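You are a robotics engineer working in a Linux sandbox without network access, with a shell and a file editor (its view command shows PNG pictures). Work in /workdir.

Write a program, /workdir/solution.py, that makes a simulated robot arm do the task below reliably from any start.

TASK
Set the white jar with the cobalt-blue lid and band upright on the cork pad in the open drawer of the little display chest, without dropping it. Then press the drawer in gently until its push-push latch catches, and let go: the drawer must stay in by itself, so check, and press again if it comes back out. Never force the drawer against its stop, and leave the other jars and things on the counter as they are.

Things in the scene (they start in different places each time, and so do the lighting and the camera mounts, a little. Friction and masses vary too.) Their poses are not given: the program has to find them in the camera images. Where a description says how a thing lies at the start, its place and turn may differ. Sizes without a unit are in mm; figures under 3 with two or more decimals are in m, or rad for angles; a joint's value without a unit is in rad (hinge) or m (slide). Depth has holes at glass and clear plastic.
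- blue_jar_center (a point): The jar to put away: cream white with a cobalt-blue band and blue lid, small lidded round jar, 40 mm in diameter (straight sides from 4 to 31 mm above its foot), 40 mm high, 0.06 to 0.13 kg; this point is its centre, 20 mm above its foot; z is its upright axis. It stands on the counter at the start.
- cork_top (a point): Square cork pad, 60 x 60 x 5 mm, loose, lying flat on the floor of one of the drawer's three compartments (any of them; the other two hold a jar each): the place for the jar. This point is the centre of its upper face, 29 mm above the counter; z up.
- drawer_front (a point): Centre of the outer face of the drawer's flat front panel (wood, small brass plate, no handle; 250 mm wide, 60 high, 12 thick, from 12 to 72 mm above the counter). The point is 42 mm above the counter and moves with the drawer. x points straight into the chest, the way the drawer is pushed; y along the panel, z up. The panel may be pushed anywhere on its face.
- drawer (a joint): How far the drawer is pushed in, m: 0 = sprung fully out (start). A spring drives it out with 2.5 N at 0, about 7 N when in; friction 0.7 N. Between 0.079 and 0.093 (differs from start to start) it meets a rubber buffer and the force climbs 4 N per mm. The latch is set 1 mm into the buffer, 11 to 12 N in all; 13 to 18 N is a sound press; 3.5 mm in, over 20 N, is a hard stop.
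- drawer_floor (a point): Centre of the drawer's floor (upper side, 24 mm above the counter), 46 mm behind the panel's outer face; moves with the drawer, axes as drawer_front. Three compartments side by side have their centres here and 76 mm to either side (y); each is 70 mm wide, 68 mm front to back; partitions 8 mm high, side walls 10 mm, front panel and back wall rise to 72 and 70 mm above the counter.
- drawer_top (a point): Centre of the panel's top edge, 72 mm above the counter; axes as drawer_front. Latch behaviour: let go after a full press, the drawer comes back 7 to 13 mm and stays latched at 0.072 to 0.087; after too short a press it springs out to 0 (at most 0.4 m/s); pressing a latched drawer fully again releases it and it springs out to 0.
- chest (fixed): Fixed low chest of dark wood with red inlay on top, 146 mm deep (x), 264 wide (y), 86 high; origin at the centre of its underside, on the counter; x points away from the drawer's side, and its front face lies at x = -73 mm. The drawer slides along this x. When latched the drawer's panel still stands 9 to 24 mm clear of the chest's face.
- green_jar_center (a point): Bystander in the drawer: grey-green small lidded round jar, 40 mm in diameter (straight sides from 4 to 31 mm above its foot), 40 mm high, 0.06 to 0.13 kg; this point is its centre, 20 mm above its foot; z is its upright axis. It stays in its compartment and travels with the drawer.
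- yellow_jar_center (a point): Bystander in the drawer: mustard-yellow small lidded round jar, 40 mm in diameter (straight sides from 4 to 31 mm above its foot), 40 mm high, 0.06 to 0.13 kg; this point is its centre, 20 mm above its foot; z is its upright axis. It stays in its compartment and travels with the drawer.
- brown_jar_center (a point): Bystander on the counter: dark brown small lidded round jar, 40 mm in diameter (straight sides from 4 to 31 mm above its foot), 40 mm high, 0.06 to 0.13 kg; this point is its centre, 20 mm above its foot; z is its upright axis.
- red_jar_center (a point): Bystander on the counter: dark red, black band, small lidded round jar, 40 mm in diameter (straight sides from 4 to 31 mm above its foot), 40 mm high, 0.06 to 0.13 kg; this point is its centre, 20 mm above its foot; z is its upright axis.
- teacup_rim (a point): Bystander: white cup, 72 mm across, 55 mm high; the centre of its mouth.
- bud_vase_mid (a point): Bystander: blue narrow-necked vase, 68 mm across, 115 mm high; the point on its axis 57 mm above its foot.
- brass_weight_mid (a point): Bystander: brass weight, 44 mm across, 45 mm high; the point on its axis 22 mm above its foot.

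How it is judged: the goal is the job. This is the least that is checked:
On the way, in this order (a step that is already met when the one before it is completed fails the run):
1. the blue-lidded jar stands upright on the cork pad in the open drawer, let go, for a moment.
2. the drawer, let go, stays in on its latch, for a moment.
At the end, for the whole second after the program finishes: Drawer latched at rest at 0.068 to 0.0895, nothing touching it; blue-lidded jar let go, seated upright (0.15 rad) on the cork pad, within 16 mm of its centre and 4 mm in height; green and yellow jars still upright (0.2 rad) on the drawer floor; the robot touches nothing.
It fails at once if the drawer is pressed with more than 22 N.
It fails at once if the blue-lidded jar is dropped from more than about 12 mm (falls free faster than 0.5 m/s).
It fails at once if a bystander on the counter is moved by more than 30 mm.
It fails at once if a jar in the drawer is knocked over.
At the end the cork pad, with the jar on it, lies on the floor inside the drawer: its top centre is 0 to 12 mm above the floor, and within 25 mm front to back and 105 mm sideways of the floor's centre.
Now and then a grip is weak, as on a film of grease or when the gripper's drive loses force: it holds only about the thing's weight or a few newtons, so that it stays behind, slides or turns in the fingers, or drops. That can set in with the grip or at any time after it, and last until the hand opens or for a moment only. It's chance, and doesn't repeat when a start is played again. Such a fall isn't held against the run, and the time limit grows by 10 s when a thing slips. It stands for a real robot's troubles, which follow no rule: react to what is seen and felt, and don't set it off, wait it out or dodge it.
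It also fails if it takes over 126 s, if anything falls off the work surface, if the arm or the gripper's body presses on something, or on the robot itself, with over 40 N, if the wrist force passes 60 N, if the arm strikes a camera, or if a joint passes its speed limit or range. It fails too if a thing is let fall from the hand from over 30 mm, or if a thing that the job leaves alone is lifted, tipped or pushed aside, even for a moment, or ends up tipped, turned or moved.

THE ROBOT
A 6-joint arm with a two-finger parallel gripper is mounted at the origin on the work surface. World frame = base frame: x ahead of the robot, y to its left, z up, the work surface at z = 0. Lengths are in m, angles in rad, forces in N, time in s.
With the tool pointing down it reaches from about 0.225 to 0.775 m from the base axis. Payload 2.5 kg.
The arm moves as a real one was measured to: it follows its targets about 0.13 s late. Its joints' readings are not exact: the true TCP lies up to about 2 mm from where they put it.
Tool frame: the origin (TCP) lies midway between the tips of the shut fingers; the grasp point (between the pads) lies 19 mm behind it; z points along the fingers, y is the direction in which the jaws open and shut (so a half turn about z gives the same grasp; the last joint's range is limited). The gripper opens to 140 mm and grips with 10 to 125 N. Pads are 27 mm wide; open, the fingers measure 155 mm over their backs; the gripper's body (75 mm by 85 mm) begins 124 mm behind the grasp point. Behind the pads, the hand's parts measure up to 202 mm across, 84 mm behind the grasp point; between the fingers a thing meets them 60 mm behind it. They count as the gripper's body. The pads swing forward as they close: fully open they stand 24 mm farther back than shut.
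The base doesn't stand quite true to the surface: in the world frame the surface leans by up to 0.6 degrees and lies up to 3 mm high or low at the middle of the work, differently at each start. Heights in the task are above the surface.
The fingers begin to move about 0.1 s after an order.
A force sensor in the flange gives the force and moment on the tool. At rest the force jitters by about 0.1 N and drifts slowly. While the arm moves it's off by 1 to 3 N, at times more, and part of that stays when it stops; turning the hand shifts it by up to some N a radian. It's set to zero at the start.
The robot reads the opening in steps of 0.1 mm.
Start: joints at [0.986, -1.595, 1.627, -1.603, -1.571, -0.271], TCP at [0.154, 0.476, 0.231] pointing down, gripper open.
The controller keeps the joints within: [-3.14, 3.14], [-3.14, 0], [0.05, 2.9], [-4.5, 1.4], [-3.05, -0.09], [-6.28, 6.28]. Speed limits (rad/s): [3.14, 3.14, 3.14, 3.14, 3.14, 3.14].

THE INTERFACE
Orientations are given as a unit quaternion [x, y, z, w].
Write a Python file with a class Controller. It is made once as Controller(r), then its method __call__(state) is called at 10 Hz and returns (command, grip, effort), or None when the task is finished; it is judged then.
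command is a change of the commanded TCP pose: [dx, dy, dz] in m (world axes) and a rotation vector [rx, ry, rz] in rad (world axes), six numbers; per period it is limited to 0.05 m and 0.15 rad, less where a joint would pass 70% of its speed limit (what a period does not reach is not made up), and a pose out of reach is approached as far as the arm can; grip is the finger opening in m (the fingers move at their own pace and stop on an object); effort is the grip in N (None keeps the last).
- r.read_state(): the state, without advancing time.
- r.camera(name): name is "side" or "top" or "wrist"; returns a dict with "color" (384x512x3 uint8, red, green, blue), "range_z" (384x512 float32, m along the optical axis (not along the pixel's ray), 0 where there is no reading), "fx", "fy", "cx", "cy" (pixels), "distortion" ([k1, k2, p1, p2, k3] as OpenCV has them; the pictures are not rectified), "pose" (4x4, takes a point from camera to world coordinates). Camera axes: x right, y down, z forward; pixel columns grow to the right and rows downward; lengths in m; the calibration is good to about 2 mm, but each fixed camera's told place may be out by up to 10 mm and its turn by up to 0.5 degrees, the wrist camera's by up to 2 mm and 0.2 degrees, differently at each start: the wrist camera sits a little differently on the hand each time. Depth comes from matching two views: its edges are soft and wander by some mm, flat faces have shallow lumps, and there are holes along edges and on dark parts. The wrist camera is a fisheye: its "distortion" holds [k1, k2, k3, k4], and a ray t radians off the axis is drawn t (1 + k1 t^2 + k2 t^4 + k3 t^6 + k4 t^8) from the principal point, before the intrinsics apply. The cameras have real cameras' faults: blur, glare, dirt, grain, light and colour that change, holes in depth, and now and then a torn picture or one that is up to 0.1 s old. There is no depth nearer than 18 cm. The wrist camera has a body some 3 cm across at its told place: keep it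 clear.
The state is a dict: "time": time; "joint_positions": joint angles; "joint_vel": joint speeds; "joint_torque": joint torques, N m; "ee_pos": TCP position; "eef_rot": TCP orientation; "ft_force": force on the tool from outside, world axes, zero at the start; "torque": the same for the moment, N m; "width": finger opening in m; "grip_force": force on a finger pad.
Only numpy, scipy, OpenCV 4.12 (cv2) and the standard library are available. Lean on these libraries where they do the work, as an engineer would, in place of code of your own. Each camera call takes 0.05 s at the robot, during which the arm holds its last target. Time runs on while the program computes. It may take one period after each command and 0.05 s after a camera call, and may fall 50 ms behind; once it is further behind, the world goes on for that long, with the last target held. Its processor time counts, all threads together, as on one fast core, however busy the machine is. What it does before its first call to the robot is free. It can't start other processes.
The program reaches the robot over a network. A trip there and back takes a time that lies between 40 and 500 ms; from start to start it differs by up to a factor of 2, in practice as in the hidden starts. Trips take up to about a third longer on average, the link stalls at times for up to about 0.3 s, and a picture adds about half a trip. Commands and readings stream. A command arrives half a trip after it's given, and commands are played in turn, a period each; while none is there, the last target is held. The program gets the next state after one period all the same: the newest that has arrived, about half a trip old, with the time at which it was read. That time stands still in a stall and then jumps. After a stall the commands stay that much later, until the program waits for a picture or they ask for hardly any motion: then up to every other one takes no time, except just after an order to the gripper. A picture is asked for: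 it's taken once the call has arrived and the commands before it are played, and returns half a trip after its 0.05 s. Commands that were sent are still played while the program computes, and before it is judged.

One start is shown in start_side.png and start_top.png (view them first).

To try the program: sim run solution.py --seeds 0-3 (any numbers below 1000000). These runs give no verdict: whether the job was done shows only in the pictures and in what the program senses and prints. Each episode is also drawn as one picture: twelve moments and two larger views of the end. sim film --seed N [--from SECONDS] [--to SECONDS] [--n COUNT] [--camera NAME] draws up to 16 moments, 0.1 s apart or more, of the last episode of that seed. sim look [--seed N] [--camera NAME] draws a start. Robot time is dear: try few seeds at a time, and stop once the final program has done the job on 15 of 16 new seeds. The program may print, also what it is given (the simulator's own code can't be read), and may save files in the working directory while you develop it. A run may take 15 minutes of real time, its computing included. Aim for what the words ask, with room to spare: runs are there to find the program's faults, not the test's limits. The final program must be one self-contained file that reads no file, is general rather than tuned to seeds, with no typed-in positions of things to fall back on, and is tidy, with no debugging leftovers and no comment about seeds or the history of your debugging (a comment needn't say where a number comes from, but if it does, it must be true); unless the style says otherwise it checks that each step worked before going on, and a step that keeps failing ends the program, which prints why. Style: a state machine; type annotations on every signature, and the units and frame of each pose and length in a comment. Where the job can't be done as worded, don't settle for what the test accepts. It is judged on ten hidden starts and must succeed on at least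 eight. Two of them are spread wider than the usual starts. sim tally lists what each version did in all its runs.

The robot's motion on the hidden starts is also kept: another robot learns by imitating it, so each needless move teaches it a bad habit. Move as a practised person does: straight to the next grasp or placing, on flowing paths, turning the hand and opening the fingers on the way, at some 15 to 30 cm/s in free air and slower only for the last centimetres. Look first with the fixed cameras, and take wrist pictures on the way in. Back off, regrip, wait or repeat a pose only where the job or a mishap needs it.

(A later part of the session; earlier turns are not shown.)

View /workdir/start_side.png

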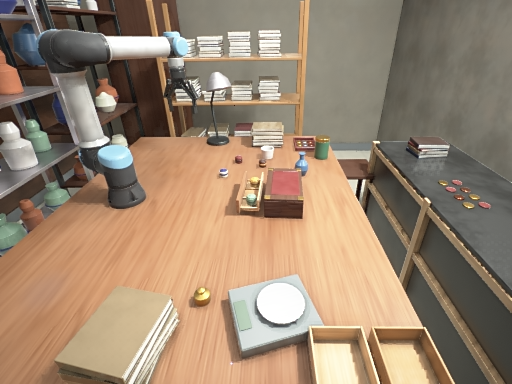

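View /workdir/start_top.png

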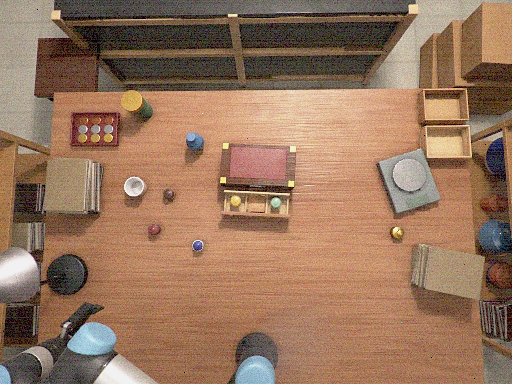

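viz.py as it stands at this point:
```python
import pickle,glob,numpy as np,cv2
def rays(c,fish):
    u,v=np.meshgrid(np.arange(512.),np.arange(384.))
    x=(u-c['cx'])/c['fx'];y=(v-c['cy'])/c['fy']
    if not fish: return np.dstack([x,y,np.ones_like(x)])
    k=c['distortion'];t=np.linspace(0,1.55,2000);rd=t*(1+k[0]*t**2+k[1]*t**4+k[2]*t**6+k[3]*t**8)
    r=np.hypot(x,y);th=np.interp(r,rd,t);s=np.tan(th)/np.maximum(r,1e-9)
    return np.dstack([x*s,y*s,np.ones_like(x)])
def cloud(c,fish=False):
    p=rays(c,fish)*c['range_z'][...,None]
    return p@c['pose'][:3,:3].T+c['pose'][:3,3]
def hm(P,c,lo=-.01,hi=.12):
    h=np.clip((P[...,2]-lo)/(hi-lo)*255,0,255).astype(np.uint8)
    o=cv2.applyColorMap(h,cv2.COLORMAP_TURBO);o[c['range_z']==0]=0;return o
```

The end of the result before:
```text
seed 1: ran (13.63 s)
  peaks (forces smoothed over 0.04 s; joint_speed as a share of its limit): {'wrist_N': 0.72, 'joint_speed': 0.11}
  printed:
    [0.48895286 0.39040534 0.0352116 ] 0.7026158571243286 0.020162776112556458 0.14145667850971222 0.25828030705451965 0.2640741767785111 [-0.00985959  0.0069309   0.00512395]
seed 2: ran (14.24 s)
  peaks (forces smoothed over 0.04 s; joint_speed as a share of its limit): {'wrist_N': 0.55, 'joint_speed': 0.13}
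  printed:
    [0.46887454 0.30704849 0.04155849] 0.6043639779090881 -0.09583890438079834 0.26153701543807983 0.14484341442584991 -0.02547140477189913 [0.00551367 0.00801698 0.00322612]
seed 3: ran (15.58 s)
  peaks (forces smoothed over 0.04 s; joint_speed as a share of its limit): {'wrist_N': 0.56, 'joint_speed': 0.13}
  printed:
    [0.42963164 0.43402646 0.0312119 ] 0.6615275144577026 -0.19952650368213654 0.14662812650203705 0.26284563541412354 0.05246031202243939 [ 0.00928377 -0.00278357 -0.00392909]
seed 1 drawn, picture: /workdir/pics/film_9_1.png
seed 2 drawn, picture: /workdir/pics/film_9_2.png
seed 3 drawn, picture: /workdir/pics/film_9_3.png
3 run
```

```bash
cd /workdir; python3 -c "
from viz import *
for j,f in enumerate(sorted(glob.glob('data/ex_*'))):
    pics,log=pickle.load(open(f,'rb'));rows=[]
    for n,c,st in pics[1:]:
        P=cloud(c,1);print(st['time'],st['ee_pos'])
        a=c['color'][110:280,130:380,::-1];b=hm(P,c)[110:280,130:380]
        rows.append(cv2.resize(np.hstack([a,b]),None,fx=3,fy=3,interpolation=cv2.INTER_CUBIC))
    cv2.imwrite(f'm{j}.png',np.vstack(rows))
for st,p,w in log: print(round(st['time'],2),(p*1000).round(1),(st['ee_pos']*1000).round(1),st['ft_force'].round(1),w,st['width'])
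"
```

View /workdir/m0.png

View /workdir/m1.png

View /workdir/pics/film_9_3.png

```text
4.45 [0.46888201 0.30704903 0.07501141]
9.15 [ 0.4694096  -0.09239149  0.11000383]
11.8917 [ 0.379434   -0.09009871  0.04001563]
4.1417 [0.48893669 0.39040126 0.07499274]
8.8333 [ 0.57228844 -0.01507759  0.10999756]
11.425 [ 0.48540364 -0.03857478  0.04001165]
4.0167 [0.42963319 0.43402539 0.07500474]
10.45 [ 0.52672022 -0.20660504  0.11000399]
13.2417 [ 0.43684225 -0.21133113  0.04000878]
0.0 [155.6 475.4 230.5] [154.3 475.6 231.2] [0. 0. 0.] 0.07 0.14006
0.64 [159.3 474.8 228.4] [154.3 475.6 231.2] [ 0.  -0.  -0.2] 0.07 0.14006
0.75 [165.3 473.9 225. ] [154.3 475.6 231.2] [-0.   0.1 -0. ] 0.07 0.14006
0.84 [173.2 472.7 220.5] [154.3 475.6 231.2] [ 0.  -0.2  0.1] 0.07 0.14006
0.96 [183.  471.3 215. ] [154.3 475.6 231.2] [0. 0. 0.] 0.07 0.14006
1.06 [194.3 469.6 208.5] [154.3 475.6 231.2] [-0.  -0.  -0.3] 0.07 0.14006
1.15 [207.  467.6 201.3] [154.5 475.6 231.2] [-0.4  0.2 -0. ] 0.07 0.14006
1.26 [220.9 465.6 193.5] [155.3 475.5 230.7] [-0.4 -0.2 -0.6] 0.07 0.12188199999999999
1.35 [235.7 463.3 185. ] [157.4 475.2 229.5] [-0.8 -0.3  0.2] 0.07 0.098936
1.46 [251.2 461.  176.2] [162.3 474.5 226.7] [ 0.  -0.4 -0.2] 0.07 0.072265
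1.56 [267.3 458.5 167.1] [169.  473.5 222.9] [-1.  -0.9 -0.7] 0.07 0.07003
1.65 [283.7 456.1 157.8] [176.9 472.3 218.4] [-1.4 -0.1  0.2] 0.07 0.07003
1.76 [300.2 453.6 148.4] [188.1 470.6 212.1] [-0.2 -0.8  0.9] 0.07 0.07003
1.85 [316.6 451.1 139.1] [198.9 469.  206. ] [-0.5 -1.6  0.1] 0.07 0.07003
1.95 [332.7 448.7 130. ] [212.  467.1 198.6] [ 0.4 -2.3 -0.1] 0.07 0.07003
2.04 [348.3 446.3 121.2] [224.9 465.1 191.2] [-1.5 -0.9  0. ] 0.07 0.07003
2.15 [363.1 444.1 112.7] [241.2 462.7 182.1] [-1.  -0.3  0.6] 0.07 0.07003
2.23 [377.  442.  104.9] [252.9 460.9 175.4] [ 0.3 -0.5  0.1] 0.07 0.07003
2.32 [389.7 440.1  97.7] [266.1 458.9 167.8] [ 0.7 -1.1 -0.6] 0.07 0.07003
2.43 [401.  438.3  91.2] [284.1 456.2 157.7] [ 0.1 -1.2  1.3] 0.07 0.07003
2.56 [410.7 436.9  85.7] [304.5 453.2 146.1] [-0.7 -0.4  0.1] 0.07 0.07003
2.65 [418.7 435.7  81.2] [319.4 450.9 137.6] [ 1.1 -0.  -2.1] 0.07 0.07003
2.76 [424.6 434.8  77.8] [336.6 448.3 127.8] [ 0.5 -0.5  0.4] 0.07 0.07003
2.84 [428.3 434.2  75.7] [349.4 446.3 120.6] [ 0.9 -0.8  0.3] 0.07 0.07003
2.94 [429.6 434.   75. ] [364.1 444.1 112.2] [-0.4 -1.2 -1.5] 0.07 0.07003
3.02 [429.6 434.   75. ] [375.6 442.3 105.7] [ 0.  -1.6 -0.3] 0.07 0.07003
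3.16 [429.6 434.   77.5] [392.3 439.7  96.2] [-0.6 -0.6 -1.2] 0.07 0.07003
4.09 [429.6 434.   83.9] [429.6 434.   75. ] [-0.2 -0.6 -0.3] 0.07 0.07003
4.2 [429.6 434.   92.7] [429.6 434.   75. ] [-0.1 -1.1 -0.4] 0.07 0.07003
4.3 [429.6 434.  102.3] [429.6 434.   75. ] [-0.2 -0.7 -0.3] 0.07 0.07003
4.39 [429.6 434.  111.1] [429.6 434.   75. ] [-0.2 -1.  -0.3] 0.07 0.07003
4.49 [429.6 434.  117.5] [429.6 434.   75. ] [-0.2 -0.8 -0.3] 0.07 0.07003
4.56 [429.6 434.  120. ] [429.6 434.   75. ] [-0.4 -0.7 -0.8] 0.07 0.07003
4.69 [429.8 433.2 120. ] [429.6 434.   76.4] [ 0.1 -0.6 -0.9] 0.04 0.07003
4.82 [430.1 430.8 119.9] [429.5 434.   82.3] [-0.2 -0.2 -1.1] 0.04 0.07003
4.91 [430.7 426.8 119.9] [429.6 434.   89.1] [-0.3 -0.2 -1.5] 0.04 0.07003
4.97 [431.5 421.4 119.8] [429.6 434.   93.5] [-0.2 -1.  -1.6] 0.04 0.07003
5.1 [432.6 414.6 119.7] [429.7 434.  105.2] [ 0.3 -2.  -0.5] 0.04 0.07003
5.21 [433.8 406.5 119.6] [429.7 434.1 113.4] [-0.4 -1.5 -0.5] 0.04 0.07003
5.3 [435.2 397.1 119.4] [429.7 434.1 117.4] [ 0.3 -1.  -1. ] 0.04 0.07003
5.42 [436.8 386.6 119.3] [429.8 433.7 119.6] [ 0.2 -1.1 -0.7] 0.04 0.062132999999999994
5.52 [438.6 374.9 119.1] [429.9 432.3 119.9] [ 0.3 -0.4 -0.9] 0.04 0.040677
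5.62 [440.5 362.2 118.9] [430.3 429.5 119.9] [ 0.7 -0.7 -0.9] 0.04 0.039931999999999995
5.7 [442.6 348.5 118.7] [430.8 425.9 119.8] [ 0.  -0.1  0. ] 0.04 0.039931999999999995
5.81 [444.8 333.9 118.4] [431.8 419.9 119.8] [ 0.3 -0.8 -0.3] 0.04 0.039931999999999995
5.88 [447.1 318.5 118.2] [432.5 415.4 119.7] [-0.3  0.3 -1.1] 0.04 0.039931999999999995
5.98 [449.6 302.3 117.9] [433.8 406.8 119.6] [-0.1 -0.2 -0. ] 0.04 0.039931999999999995
6.09 [452.1 285.4 117.7] [435.3 396.7 119.4] [ 0.  -0.8 -0.4] 0.04 0.039931999999999995
6.19 [454.8 267.9 117.4] [437.  386.1 119.3] [ 0.6 -1.2 -0. ] 0.04 0.039931999999999995
6.3 [457.5 249.9 117.1] [438.9 373.5 119.1] [-0.1 -0.8 -0.1] 0.04 0.039931999999999995
6.41 [460.3 231.3 116.8] [441.  359.6 118.9] [ 1.3  0.2 -0.9] 0.04 0.039931999999999995
6.5 [463.2 212.4 116.5] [443.  346.9 118.7] [-0.2 -0.6 -0.2] 0.04 0.039931999999999995
6.6 [466.1 193.  116.2] [445.2 332.3 118.4] [ 0.5 -0.7  1.2] 0.04 0.039931999999999995
6.67 [469.1 173.5 115.9] [447.  320.8 118.3] [ 0.1  0.1 -0.4] 0.04 0.039931999999999995
6.82 [472.1 153.7 115.6] [450.5 297.8 117.9] [ 0.1 -1.3 -0.4] 0.04 0.039931999999999995
6.9 [475.1 133.7 115.3] [452.6 283.7 117.7] [ 0.5 -0.8 -1.4] 0.04 0.039931999999999995
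6.97 [478.2 113.7 115. ] [454.4 272.  117.5] [ 0.6  0.3 -0.7] 0.04 0.039931999999999995
7.12 [481.2  93.7 114.7] [458.5 245.  117.1] [ 1.4 -0.3 -1.5] 0.04 0.039931999999999995
7.22 [484.2  73.8 114.4] [461.4 226.3 116.8] [ 0.4 -1.1 -1.6] 0.04 0.039931999999999995
7.32 [487.2  54.  114.1] [464.2 207.3 116.5] [-0.4 -1.1 -0.5] 0.04 0.039931999999999995
7.42 [490.2  34.4 113.8] [467.2 187.9 116.2] [ 0.  -0.6 -1.2] 0.04 0.039931999999999995
7.49 [493.1  15.1 113.5] [469.4 173.2 115.9] [ 1.  -1.3 -0.1] 0.04 0.039931999999999995
7.61 [496.   -3.9 113.2] [472.9 150.2 115.6] [-0.5 -0.7 -0.1] 0.04 0.039931999999999995
7.72 [498.8 -22.5 112.9] [476.2 128.6 115.3] [-0.1 -2.  -0.6] 0.04 0.039931999999999995
7.8 [501.5 -40.5 112.6] [478.7 111.9 115. ] [-0.4 -3.3 -0. ] 0.04 0.039931999999999995
7.91 [504.2 -58.  112.3] [482.   90.3 114.7] [-0.7 -1.2  0.1] 0.04 0.039931999999999995
8.02 [506.8 -74.9 112.1] [485.3  68.8 114.3] [-0.5 -1.6  0.7] 0.04 0.039931999999999995
8.1 [509.2 -91.1 111.8] [487.8  52.3 114.1] [ 0.6 -1.1 -0.4] 0.04 0.039931999999999995
8.19 [ 511.5 -106.5  111.6] [490.5  34.4 113.8] [-0.3 -2.2 -0.7] 0.04 0.039931999999999995
8.31 [ 513.8 -121.1  111.3] [493.9  11.9 113.4] [-0.3 -1.1  0.3] 0.04 0.039931999999999995
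8.4 [ 515.8 -134.8  111.1] [496.5  -5.4 113.1] [-0.4 -2.9  0.3] 0.04 0.039931999999999995
8.49 [ 517.8 -147.5  110.9] [499.  -22.4 112.9] [ 0.5 -1.7 -0.9] 0.04 0.039931999999999995
8.59 [ 519.5 -159.2  110.7] [501.8 -40.4 112.6] [ 0.6 -1.  -0. ] 0.04 0.039931999999999995
8.72 [ 521.1 -169.7  110.6] [505.  -62.2 112.3] [-0.3 -1.2 -1.4] 0.04 0.039931999999999995
8.8 [ 522.5 -179.1  110.4] [507.1 -76.1 112.1] [-0.4 -0.9 -0.4] 0.04 0.039931999999999995
8.91 [ 523.8 -187.2  110.3] [509.7 -93.5 111.8] [ 0.2 -1.7 -1. ] 0.04 0.039931999999999995
8.98 [ 524.8 -194.   110.2] [ 511.5 -105.   111.6] [ 2.1 -2.3 -0.7] 0.04 0.039931999999999995
9.06 [ 525.6 -199.4  110.1] [ 513.1 -116.1  111.4] [ 0.5 -0.1 -0.8] 0.04 0.039931999999999995
9.22 [ 526.2 -203.4  110.1] [ 516.4 -137.8  111.1] [-0.2 -0.8 -0.2] 0.04 0.039931999999999995
9.32 [ 526.6 -205.8  110. ] [ 518.3 -150.2  110.9] [-0.3 -2.2 -0.7] 0.04 0.039931999999999995
9.42 [ 526.7 -206.6  110. ] [ 520.  -161.6  110.7] [-0.8 -0.9 -0.2] 0.04 0.039931999999999995
9.52 [ 526.7 -206.6  110. ] [ 521.5 -171.8  110.5] [ 0.3 -1.7 -0.1] 0.04 0.039931999999999995
9.62 [ 524.2 -206.7  109.7] [ 522.9 -180.9  110.4] [-0.1 -1.6 -0.1] 0 0.039931999999999995
10.55 [ 517.4 -207.1  109. ] [ 526.7 -206.6  110. ] [-0.  -1.3 -0.7] 0 0.039931999999999995
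10.68 [ 507.3 -207.6  107.8] [ 526.7 -206.6  110. ] [ 0.1 -1.3 -0.5] 0 0.039931999999999995
10.77 [ 495.1 -208.3  106.5] [ 526.7 -206.6  110. ] [ 0.2 -1.3 -0.5] 0 0.039931999999999995
10.88 [ 481.8 -209.   105. ] [ 526.7 -206.6  110. ] [ 0.1 -1.4 -0.7] 0 0.039931999999999995
10.96 [ 468.5 -209.7  103.5] [ 526.7 -206.6  110. ] [-0.1 -1.3 -0.4] 0 0.039931999999999995
11.06 [ 456.3 -210.3  102.2] [ 526.7 -206.6  110. ] [-0.2 -1.2 -0.5] 0 0.039931999999999995
11.17 [ 446.2 -210.8  101. ] [ 525.9 -206.7  109.9] [ 0.4 -1.2 -0.7] 0 0.035908999999999996
11.28 [ 439.4 -211.2  100.3] [ 521.6 -206.9  109.4] [ 0.6 -1.5 -1.3] 0 0.007300999999999999
11.34 [ 436.8 -211.3  100. ] [ 517.6 -207.1  109. ] [ 0.8 -1.3 -0.3] 0 0.000149
11.45 [ 436.8 -211.3   97.4] [ 507.4 -207.7  107.9] [-0.2 -0.8 -0.5] 0 0.0
11.58 [ 436.8 -211.3   90.6] [ 491.4 -208.6  106.1] [-0.  -0.9  0.1] 0 0.0
11.68 [ 436.8 -211.3   81. ] [ 478.3 -209.3  104.7] [ 0.4 -1.3 -0.9] 0 0.0
11.78 [ 436.8 -211.3   70. ] [ 466.5 -209.9  103.4] [-0.2 -1.9 -0.7] 0 0.0
11.88 [ 436.8 -211.3   59. ] [ 454.1 -210.5  102. ] [ 1.3 -1.1 -0.2] 0 0.0
11.98 [ 436.8 -211.3   49.4] [ 445.1 -211.   101. ] [ 0.3 -0.8 -1.2] 0 0.0
12.03 [ 436.8 -211.3   42.6] [ 442.3 -211.1  100.7] [-0.3 -1.7 -0.9] 0 0.0
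12.16 [ 436.8 -211.3   40. ] [ 437.8 -211.3   99.5] [ 0.2 -1.5 -0.7] 0 0.0
12.28 [ 436.8 -211.3   40. ] [ 437.1 -211.4   95. ] [-0.  -1.2  0.8] 0 0.0
12.38 [ 436.8 -211.3   40. ] [ 437.  -211.4   87.6] [ 0.1 -0.8  0.3] 0 0.0
13.32 [ 436.8 -211.3   40. ] [ 436.8 -211.3   40. ] [ 0.1 -0.9 -0.6] 0 0.0
13.43 [ 436.8 -211.3   40. ] [ 436.8 -211.3   40. ] [ 0.6 -1.3 -1. ] 0 0.0
13.5 [ 436.8 -211.3   40. ] [ 436.8 -211.3   40. ] [ 0.2 -1.3 -0.8] 0 0.0
13.63 [ 436.8 -211.3   40. ] [ 436.8 -211.3   40. ] [ 0.3 -0.9 -0.7] 0 0.0
```

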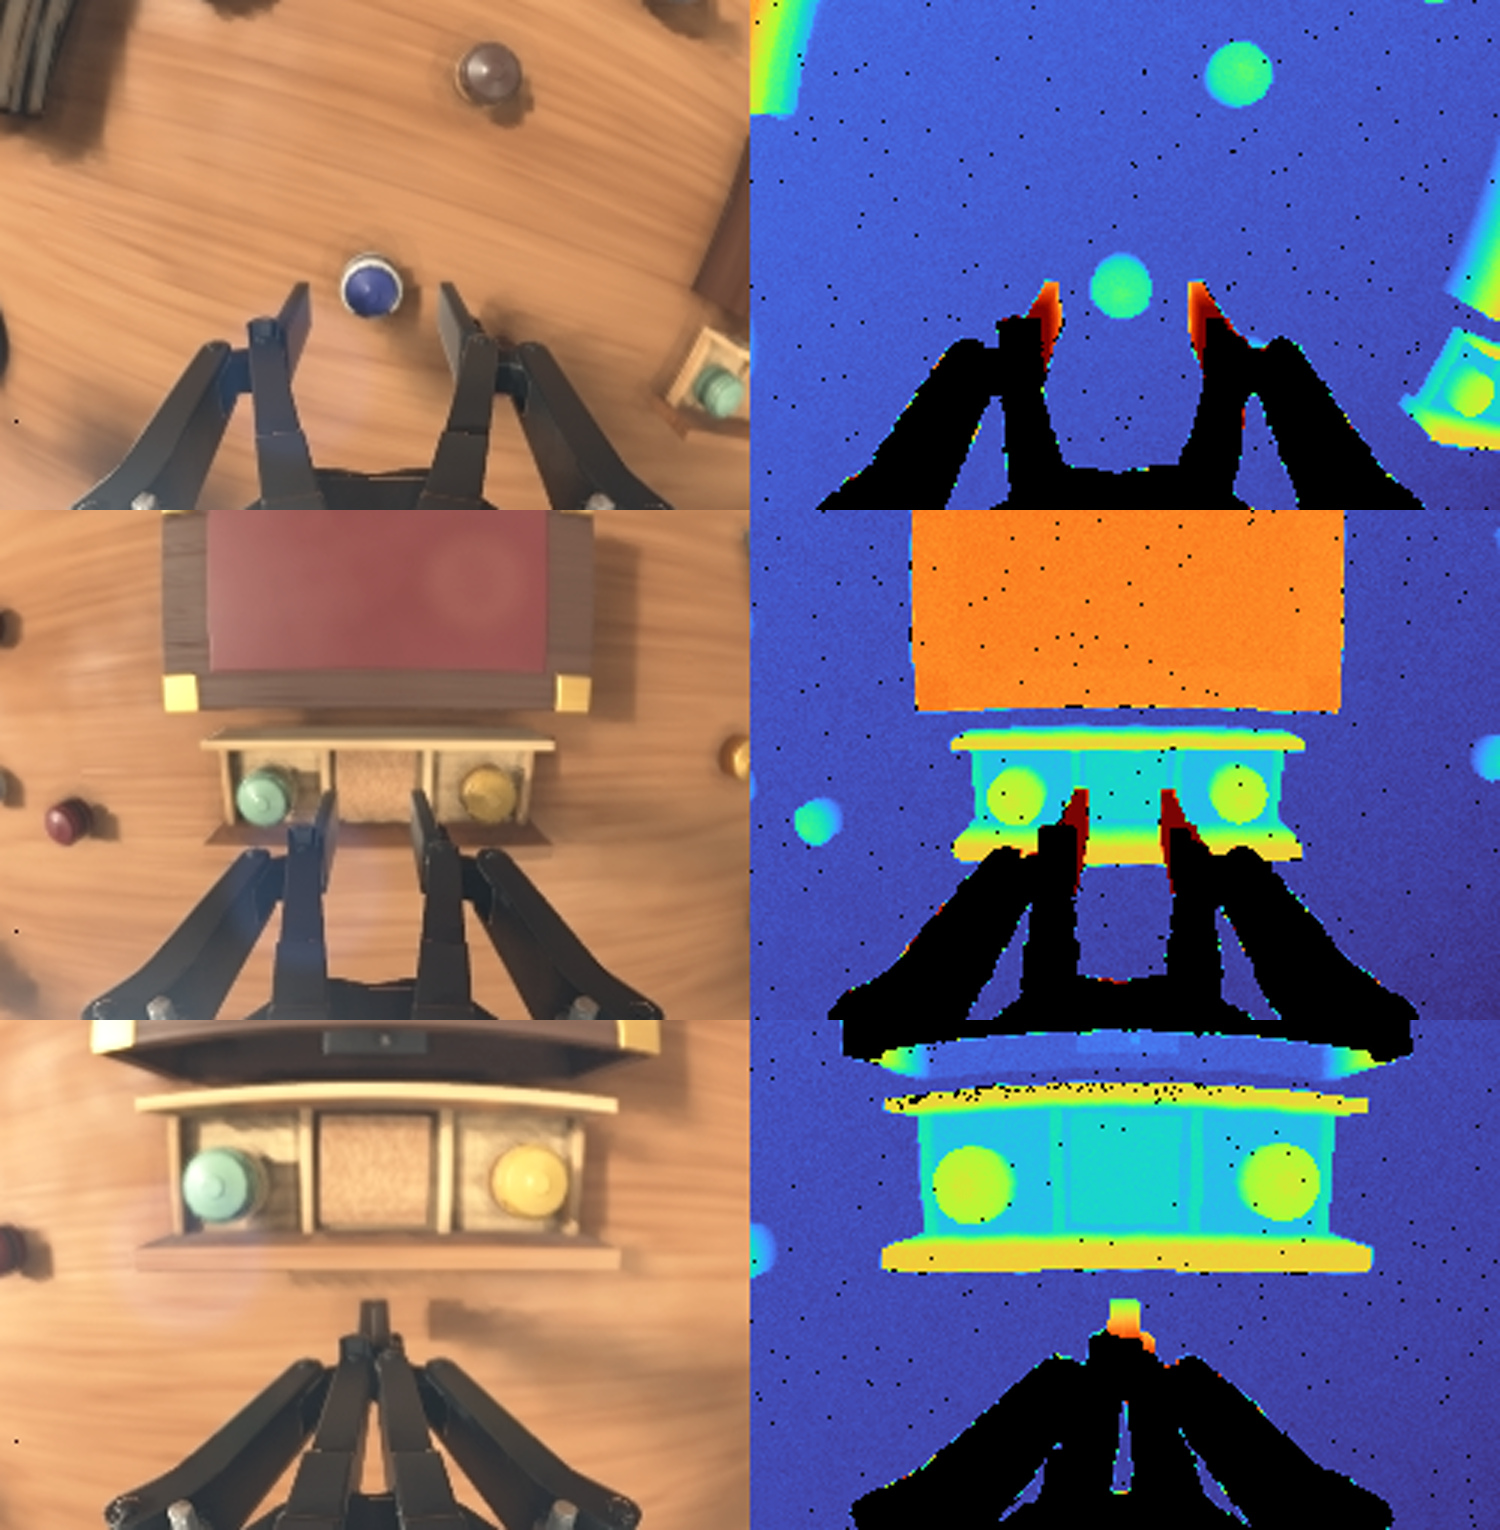

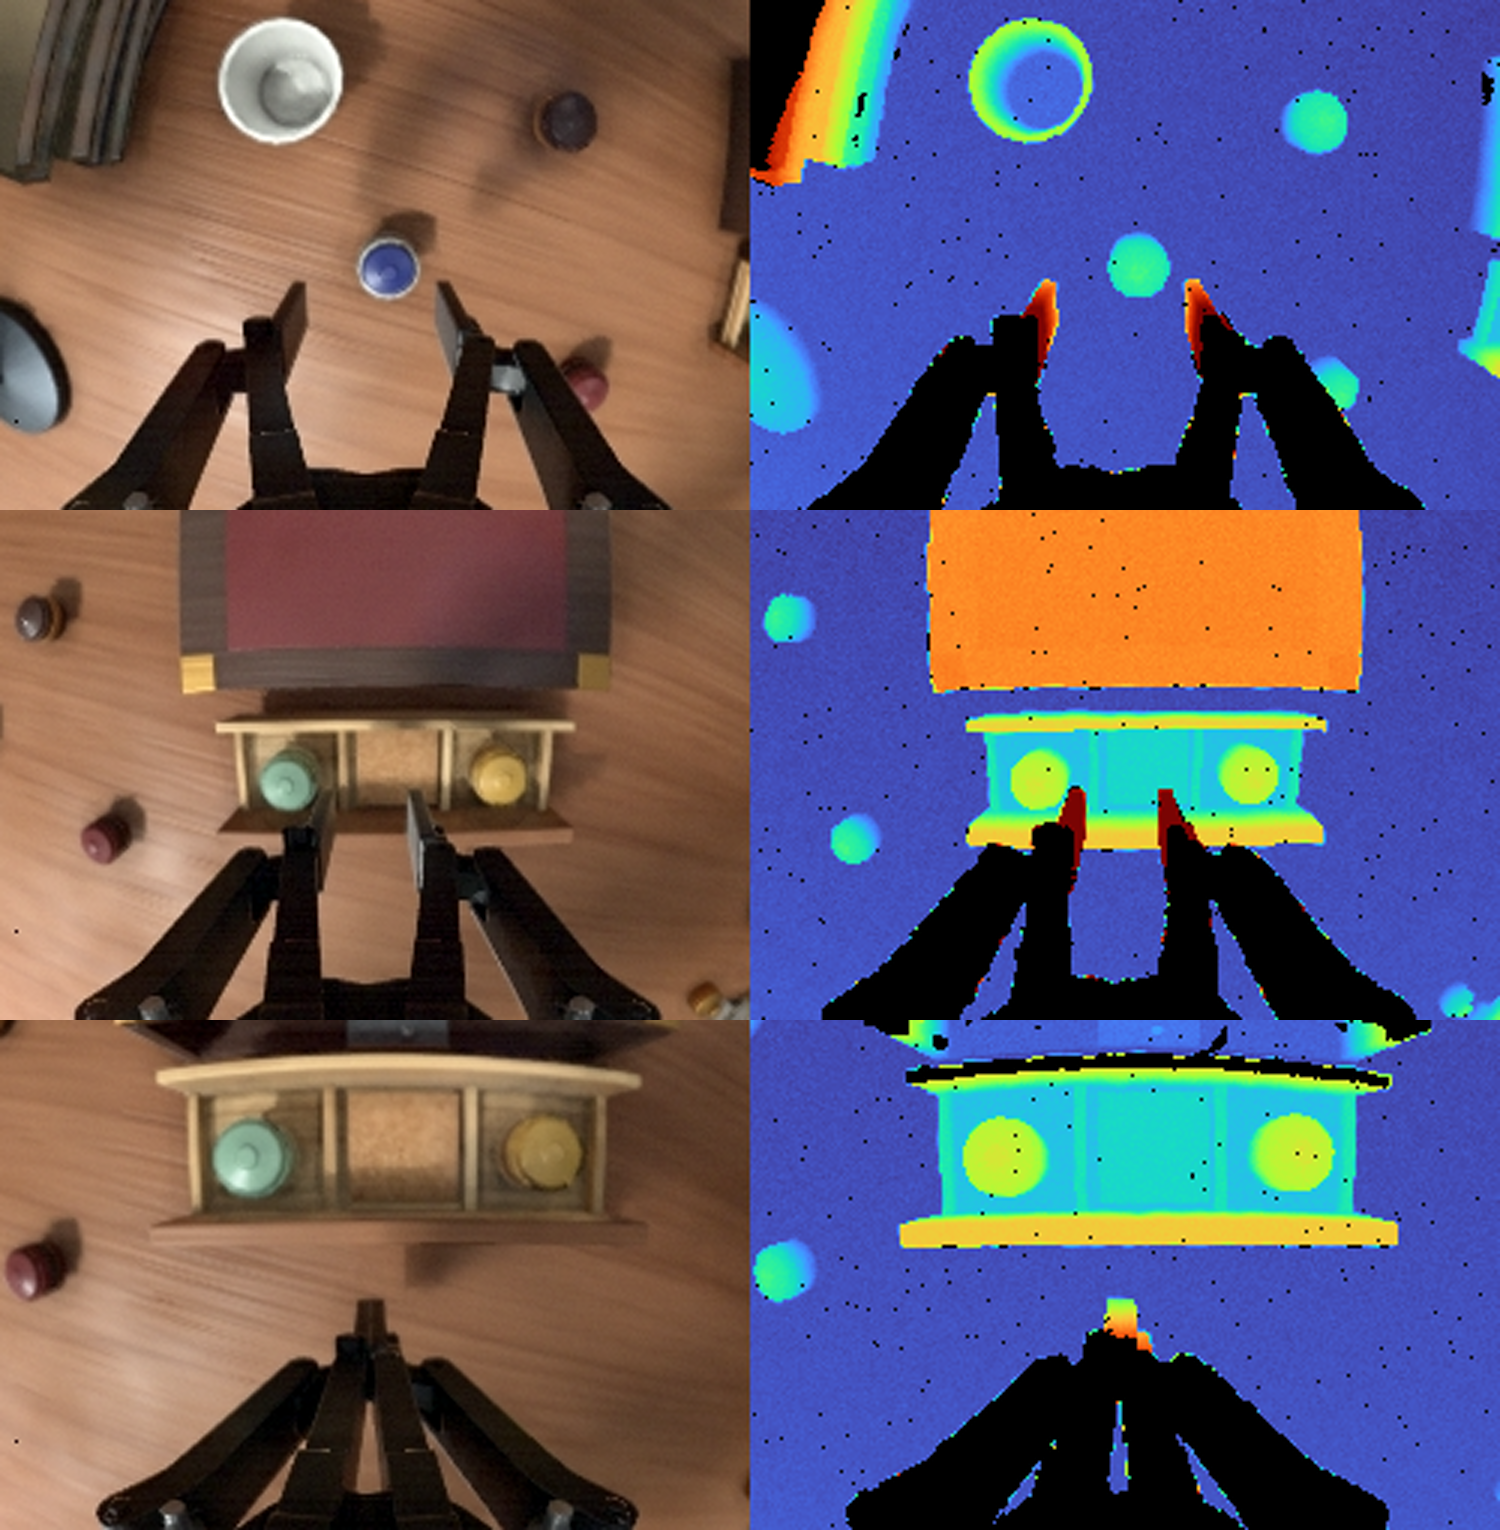

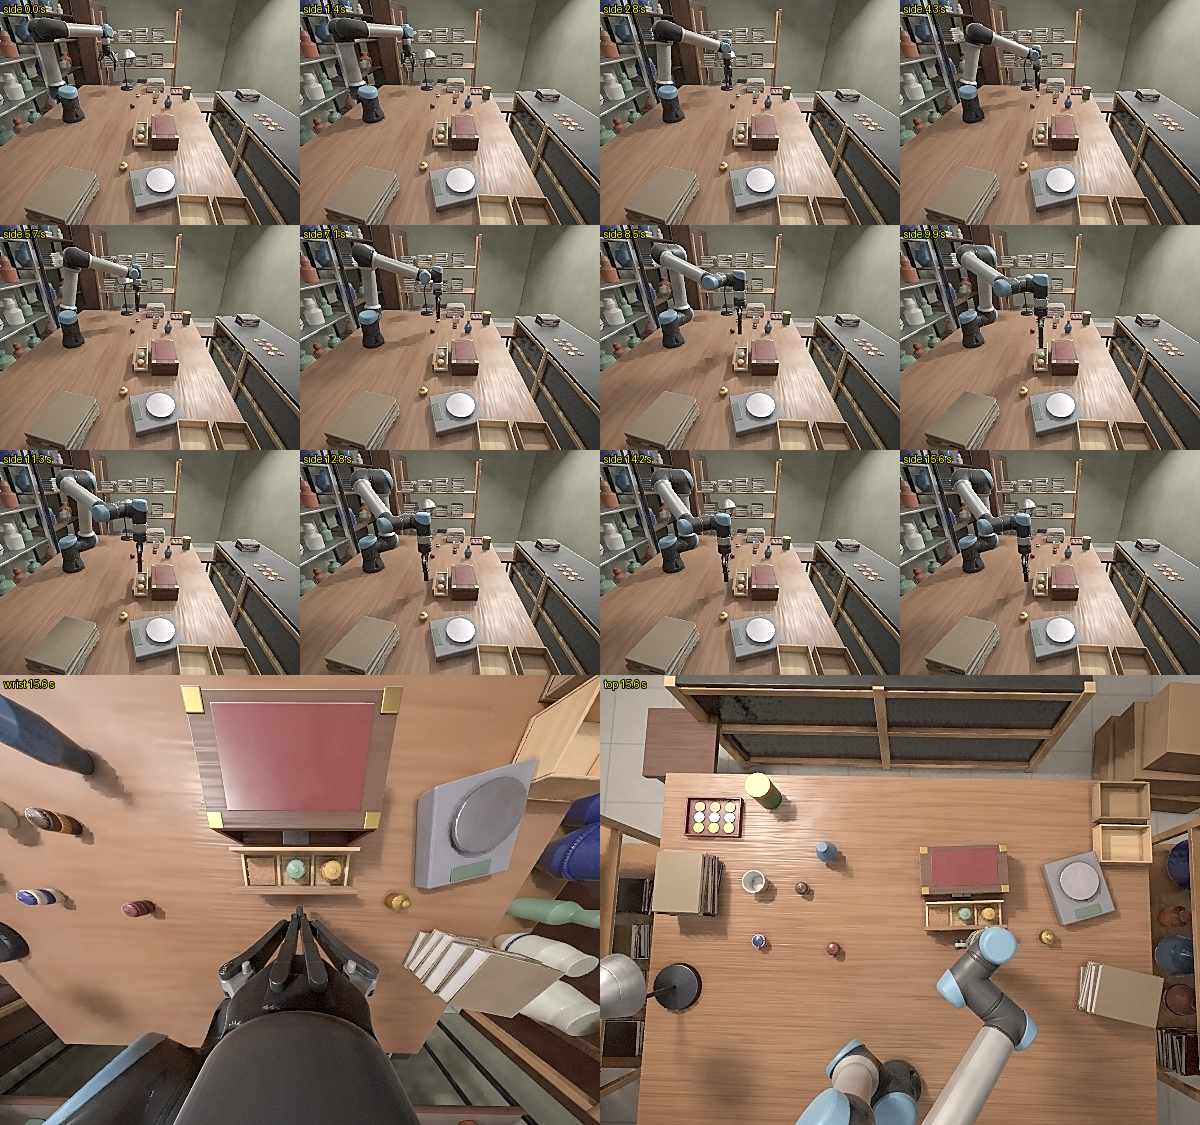

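```bash
cd /workdir; cat > prof.py <<'E'
from viz import *
from scipy.optimize import least_squares
def plane(P,c0):
    t=(abs(P[:,2])<.015)&(np.linalg.norm(P[:,:2]-c0,axis=1)<.3)
    for tol in(.004,.002,.002):
        k=np.linalg.lstsq(np.c_[P[t,:2],np.ones(t.sum())],P[t,2],rcond=None)[0]
        h=P[:,2]-P[:,:2]@k[:2]-k[2];t=(abs(h)<tol)&(np.linalg.norm(P[:,:2]-c0,axis=1)<.3)
    print('plane',k.round(4),h[t].std().round(5),'z at',(c0@k[:2]+k[2]).round(4));return h
def plot(img,x,z,col,x0,z0,s=5000):
    u=((x-x0)*s).astype(int);v=(img.shape[0]-(z-z0)*s).astype(int)
    for a,b in zip(u,v): cv2.circle(img,(a,b),1,col,-1)
rows=[]
for f in sorted(glob.glob('data/ex_*')):
    pics,log=pickle.load(open(f,'rb'))
    n,c,st=pics[2];P=cloud(c,1)[c['range_z']>0];h=plane(P,st['ee_pos'][:2])
    m=(h>.082)&(h<.092)&(np.linalg.norm(P[:,:2]-st['ee_pos'][:2]-[.14,0],axis=1)<.2)&(np.linalg.norm(P[:,:2]-st['ee_pos'][:2],axis=1)>.04)
    (x,y),(a,b),ang=cv2.minAreaRect(P[m,:2].astype(np.float32));yaw=np.radians(ang+(90 if a>b else 0));yaw=(yaw+np.pi/2)%np.pi-np.pi/2
    print(x,y,a,b,yaw,np.median(h[m]))
    Rm=np.array([[np.cos(yaw),-np.sin(yaw)],[np.sin(yaw),np.cos(yaw)]])
    img=np.full((500,1700,3),255,np.uint8)
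    for g in np.arange(-.2,.001,.01): cv2.line(img,(int((g+.21)*5000),0),(int((g+.21)*5000),500),(220,220,220))
    for g in np.arange(0,.1,.01): cv2.line(img,(0,int(500-(g+.005)*5000)),(1700,int(500-(g+.005)*5000)),(220,220,220))
    for i,col in((2,(0,0,255)),(3,(255,0,0))):
        n,c,st=pics[i];P=cloud(c,1)[c['range_z']>0];h=plane(P,st['ee_pos'][:2]);L=(P[:,:2]-[x,y])@Rm
        m=(abs(L[:,1])<.11)&(L[:,0]<-.03)&(L[:,0]>-.21);plot(img,L[m,0],h[m],col,-.21,-.005)
    n,c,st=pics[1];P=cloud(c,1)[c['range_z']>0];h=plane(P,st['ee_pos'][:2])
    m=(h>.025)&(h<.05)&(np.linalg.norm(P[:,:2]-st['ee_pos'][:2],axis=1)<.035);cc=P[m,:2].mean(0);print('jar',cc,st['ee_pos'])
    r=np.linalg.norm(P[:,:2]-cc,axis=1);m=r<.03;plot(img,r[m],h[m],(0,128,0),-.23,-.005)
    rows.append(img)
cv2.imwrite('m.png',np.vstack(rows))
E
python3 prof.py
```

View /workdir/m.png

```text
plane [ 0.0051  0.0041 -0.0019] 0.00074 z at 0.0001
0.544383704662323 -0.09705787897109985 0.263816237449646 0.2452874630689621 -0.023048460812145066 0.08627118632355468
plane [ 0.0051  0.0041 -0.0019] 0.00074 z at 0.0001
plane [ 0.0053  0.0037 -0.002 ] 0.00067 z at -0.0003
plane [ 0.0056  0.0077 -0.0021] 0.00071 z at 0.0029
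jar [0.45993154 0.30605542] [0.46888201 0.30704903 0.07501141]
plane [-0.0056 -0.0008  0.0037] 0.00073 z at 0.0005
0.656266450881958 -0.007681816816329956 0.2557802200317383 0.2662930488586426 0.27456992766110866 0.08670164349769793
plane [-0.0056 -0.0008  0.0037] 0.00073 z at 0.0005
plane [-0.0051 -0.001   0.0037] 0.00068 z at 0.0013
plane [-0.0061  0.0028  0.003 ] 0.00071 z at 0.0011
jar [0.49617196 0.38294056] [0.48893669 0.39040126 0.07499274]
plane [ 0.0119  0.0023 -0.0082] 0.00073 z at -0.0024
0.6102641820907593 -0.1941969096660614 0.24980251491069794 0.264850914478302 0.049511593484476535 0.08680660335617053
plane [ 0.0119  0.0023 -0.0082] 0.00073 z at -0.0024
plane [ 0.012   0.0019 -0.0081] 0.00067 z at -0.0032
plane [ 0.0115  0.0076 -0.0096] 0.00072 z at -0.0013
jar [0.43097378 0.44447568] [0.42963319 0.43402539 0.07500474]
```

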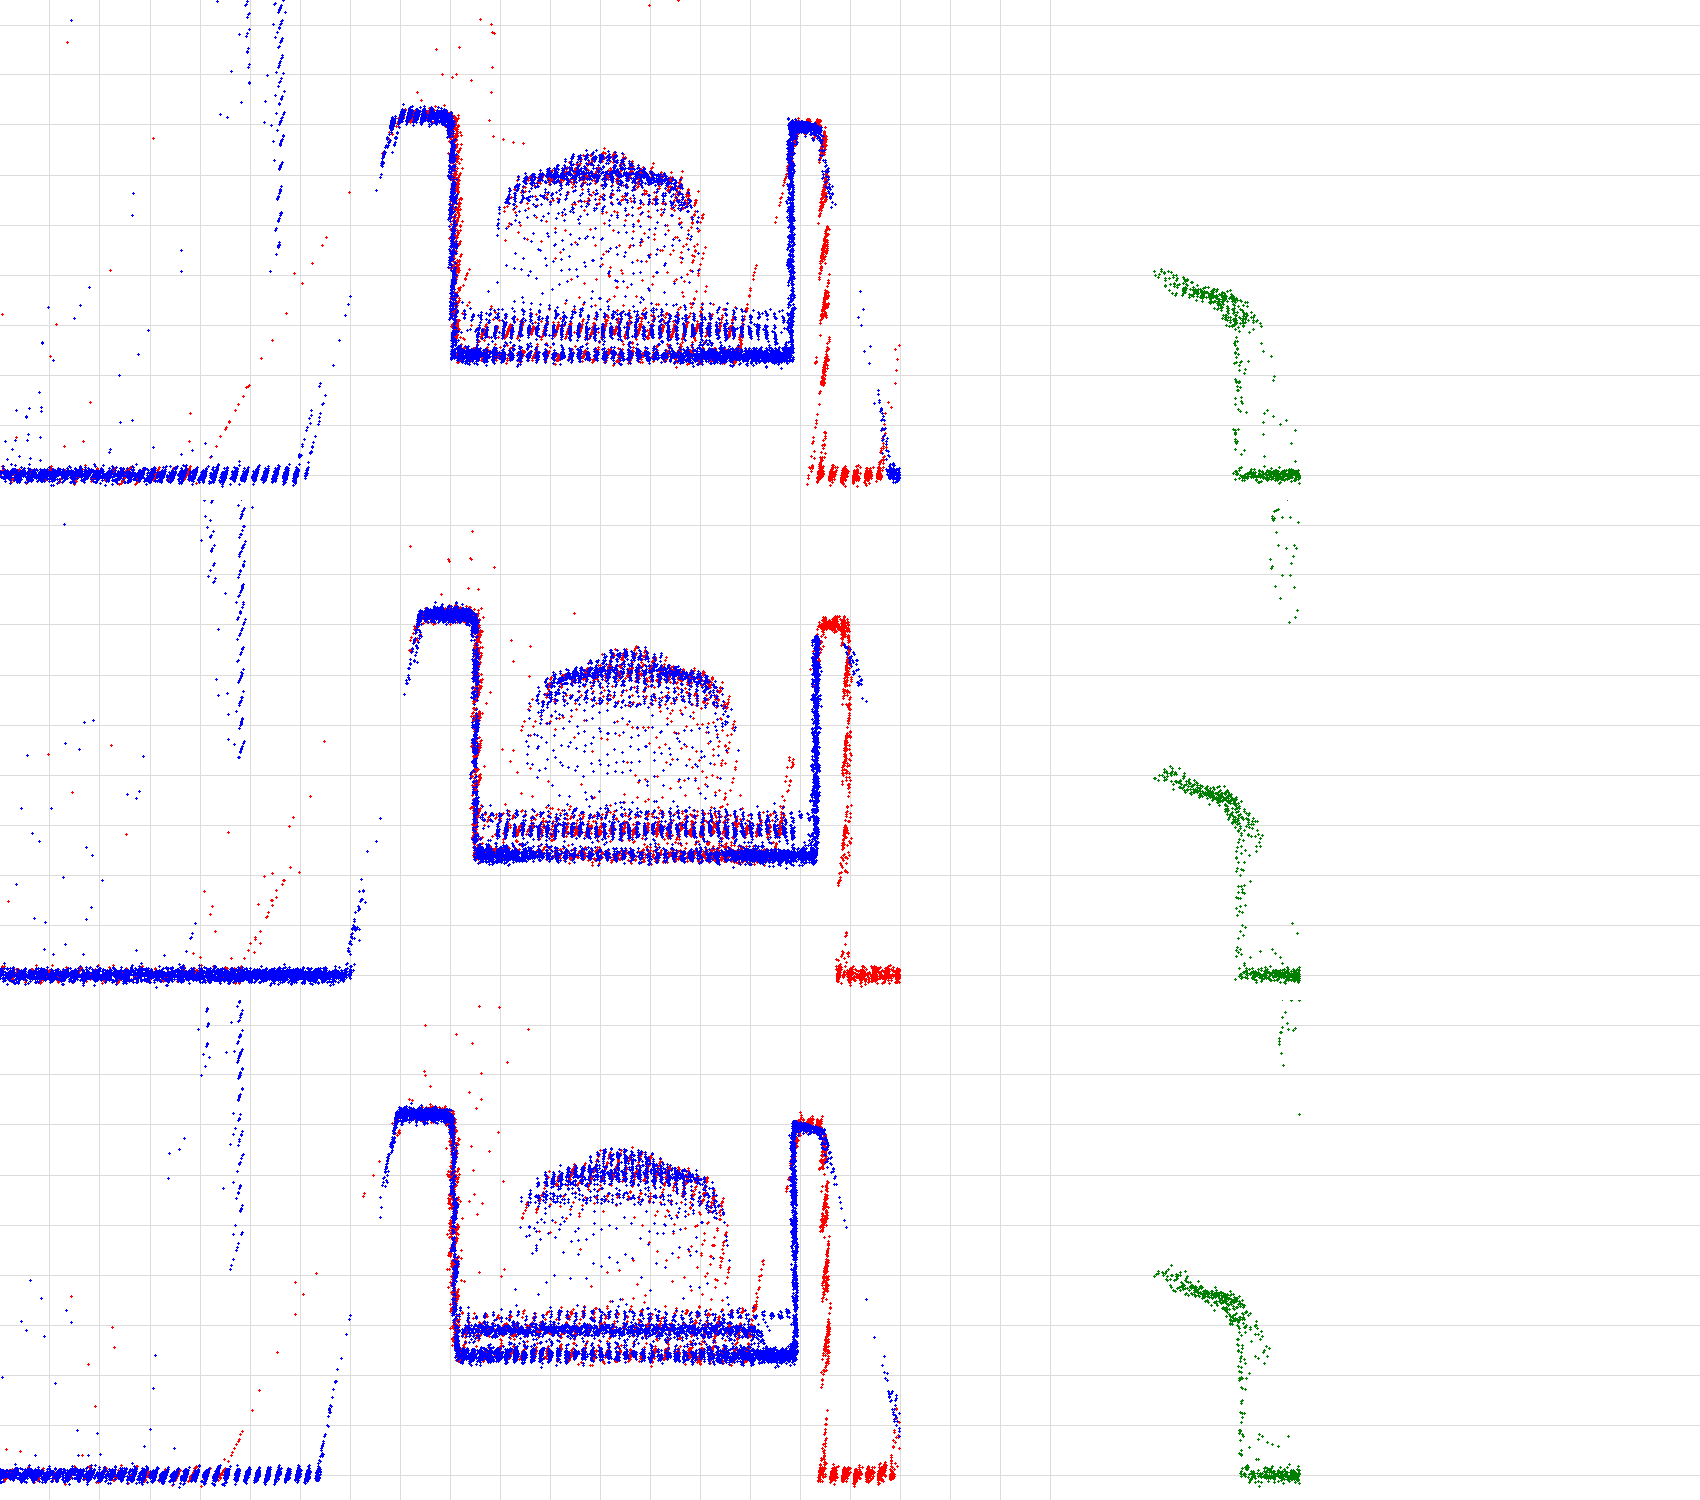

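```bash
cd /workdir; cat > prof2.py <<'E'
from viz import *
from scipy.optimize import least_squares
exec(open('prof.py').read().split('def plot')[0])
img=np.full((900,1600,3),128,np.uint8);crops=[]
for j,f in enumerate(sorted(glob.glob('data/ex_*'))):
    pics,log=pickle.load(open(f,'rb'))
    n,c,st=pics[1];ok=c['range_z']>0;P=cloud(c,1)[ok];h=plane(P,st['ee_pos'][:2]);col=c['color'][ok]
    m=(h>.029)&(h<.05)&(np.linalg.norm(P[:,:2]-st['ee_pos'][:2],axis=1)<.035);cc=P[m,:2].mean(0)
    r=np.linalg.norm(P[:,:2]-cc,axis=1)
    for i in np.nonzero(r<.026)[0]: cv2.circle(img,(int(j*500+r[i]*15000+20),int(700-h[i]*15000)),5,col[i][::-1].tolist(),-1)
    print('lid',np.median(col[(r<.013)&(h>.03)],0),'ring',np.median(col[(r>.018)&(r<.021)&(h>.026)],0),'table',np.median(col[(r>.04)&(r<.07)&(abs(h)<.003)],0))
    for k in (0,2,3):
        n,c,st=pics[k];P=cloud(c,k>0);d=np.linalg.norm(P-np.r_[cc,.02],axis=2);v,u=np.unravel_index(d.argmin(),d.shape)
        crops.append(cv2.resize(c['color'][v-11:v+11,u-11:u+11,::-1],(176,176),interpolation=cv2.INTER_CUBIC))
for z in range(0,45,5): cv2.line(img,(0,700-z*15),(1600,700-z*15),(0,0,0))
img[724:,:176*9]=np.hstack(crops)
cv2.imwrite('m.png',img)
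from scipy import ndimage as ndi
for f in sorted(glob.glob('data/start*')):
    c=pickle.load(open(f,'rb'))['top'];P=cloud(c);col=c['color'].astype(float)
    m=(P[...,0]>.2)&(P[...,0]<.9)&(abs(P[...,1])<.55)&(P[...,2]>.02)&(col[...,2]>col[...,0]*1.25)
    L,n=ndi.label(m)
    for i in range(1,n+1):
        b=L==i
        if b.sum()>8: print(b.sum(),P[b].mean(0).round(3),np.median(col[b],0))
    print()
E
python3 prof2.py
```

View /workdir/m.png

```text
plane [ 0.0056  0.0077 -0.0021] 0.00071 z at 0.0029
lid [ 80.   85.  134.5] ring [170.5 158.  147. ] table [216. 153. 103.]
plane [-0.0061  0.0028  0.003 ] 0.00071 z at 0.0011
lid [ 64.  74. 133.] ring [172. 162. 161.] table [174. 126.  93.]
plane [ 0.0115  0.0076 -0.0096] 0.00072 z at -0.0013
lid [ 70.  74. 146.] ring [186.  166.5 170.5] table [177. 121.  91.]
142 [0.708 0.224 0.076] [70.  81.5 96. ]
44 [ 0.446 -0.017  1.23 ] [33.5 33.  43.5]
56 [0.429 0.435 0.034] [ 67.   67.  113.5]
45 [ 0.446 -0.017  1.23 ] [25. 33. 39.]
13 [ 0.446 -0.017  1.23 ] [17. 24. 31.]
1135 [0.246 0.289 0.607] [116. 147. 162.]

173 [0.749 0.171 0.107] [ 74.  93. 113.]
11 [ 0.443 -0.005  1.233] [ 9. 12. 20.]
28 [ 0.443 -0.005  1.233] [ 9.  14.  26.5]
58 [0.467 0.305 0.044] [59.5 59.  96. ]
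22 [ 0.443 -0.005  1.233] [ 9. 19. 21.]
15 [ 0.443 -0.005  1.233] [11. 17. 17.]
939 [0.25  0.297 0.609] [ 97. 119. 132.]
39 [ 0.443 -0.005  1.233] [ 94. 116. 128.]

246 [0.832 0.239 0.078] [ 97.  126.5 157. ]
65 [0.489 0.392 0.038] [ 70.  75. 121.]
1133 [0.242 0.297 0.609] [105. 131. 153.]

200 [0.731 0.176 0.076] [ 84.5 106.  128. ]
58 [0.499 0.194 0.053] [46. 47. 80.]
782 [0.24  0.298 0.602] [106. 133. 149.]

238 [0.761 0.149 0.102] [102. 135. 173.]
60 [0.551 0.267 0.034] [ 94.5 100.  155.5]
1002 [0.248 0.286 0.607] [105.  129.5 153.5]
45 [ 0.443 -0.012  1.214] [138. 183. 214.]

193 [0.723 0.192 0.101] [ 73.  91. 109.]
62 [0.569 0.311 0.058] [58.  59.5 96.5]
10 [ 0.477 -0.029  1.223] [ 4.5 20.5 23. ]
1068 [0.239 0.29  0.604] [ 89. 108. 122.]
```

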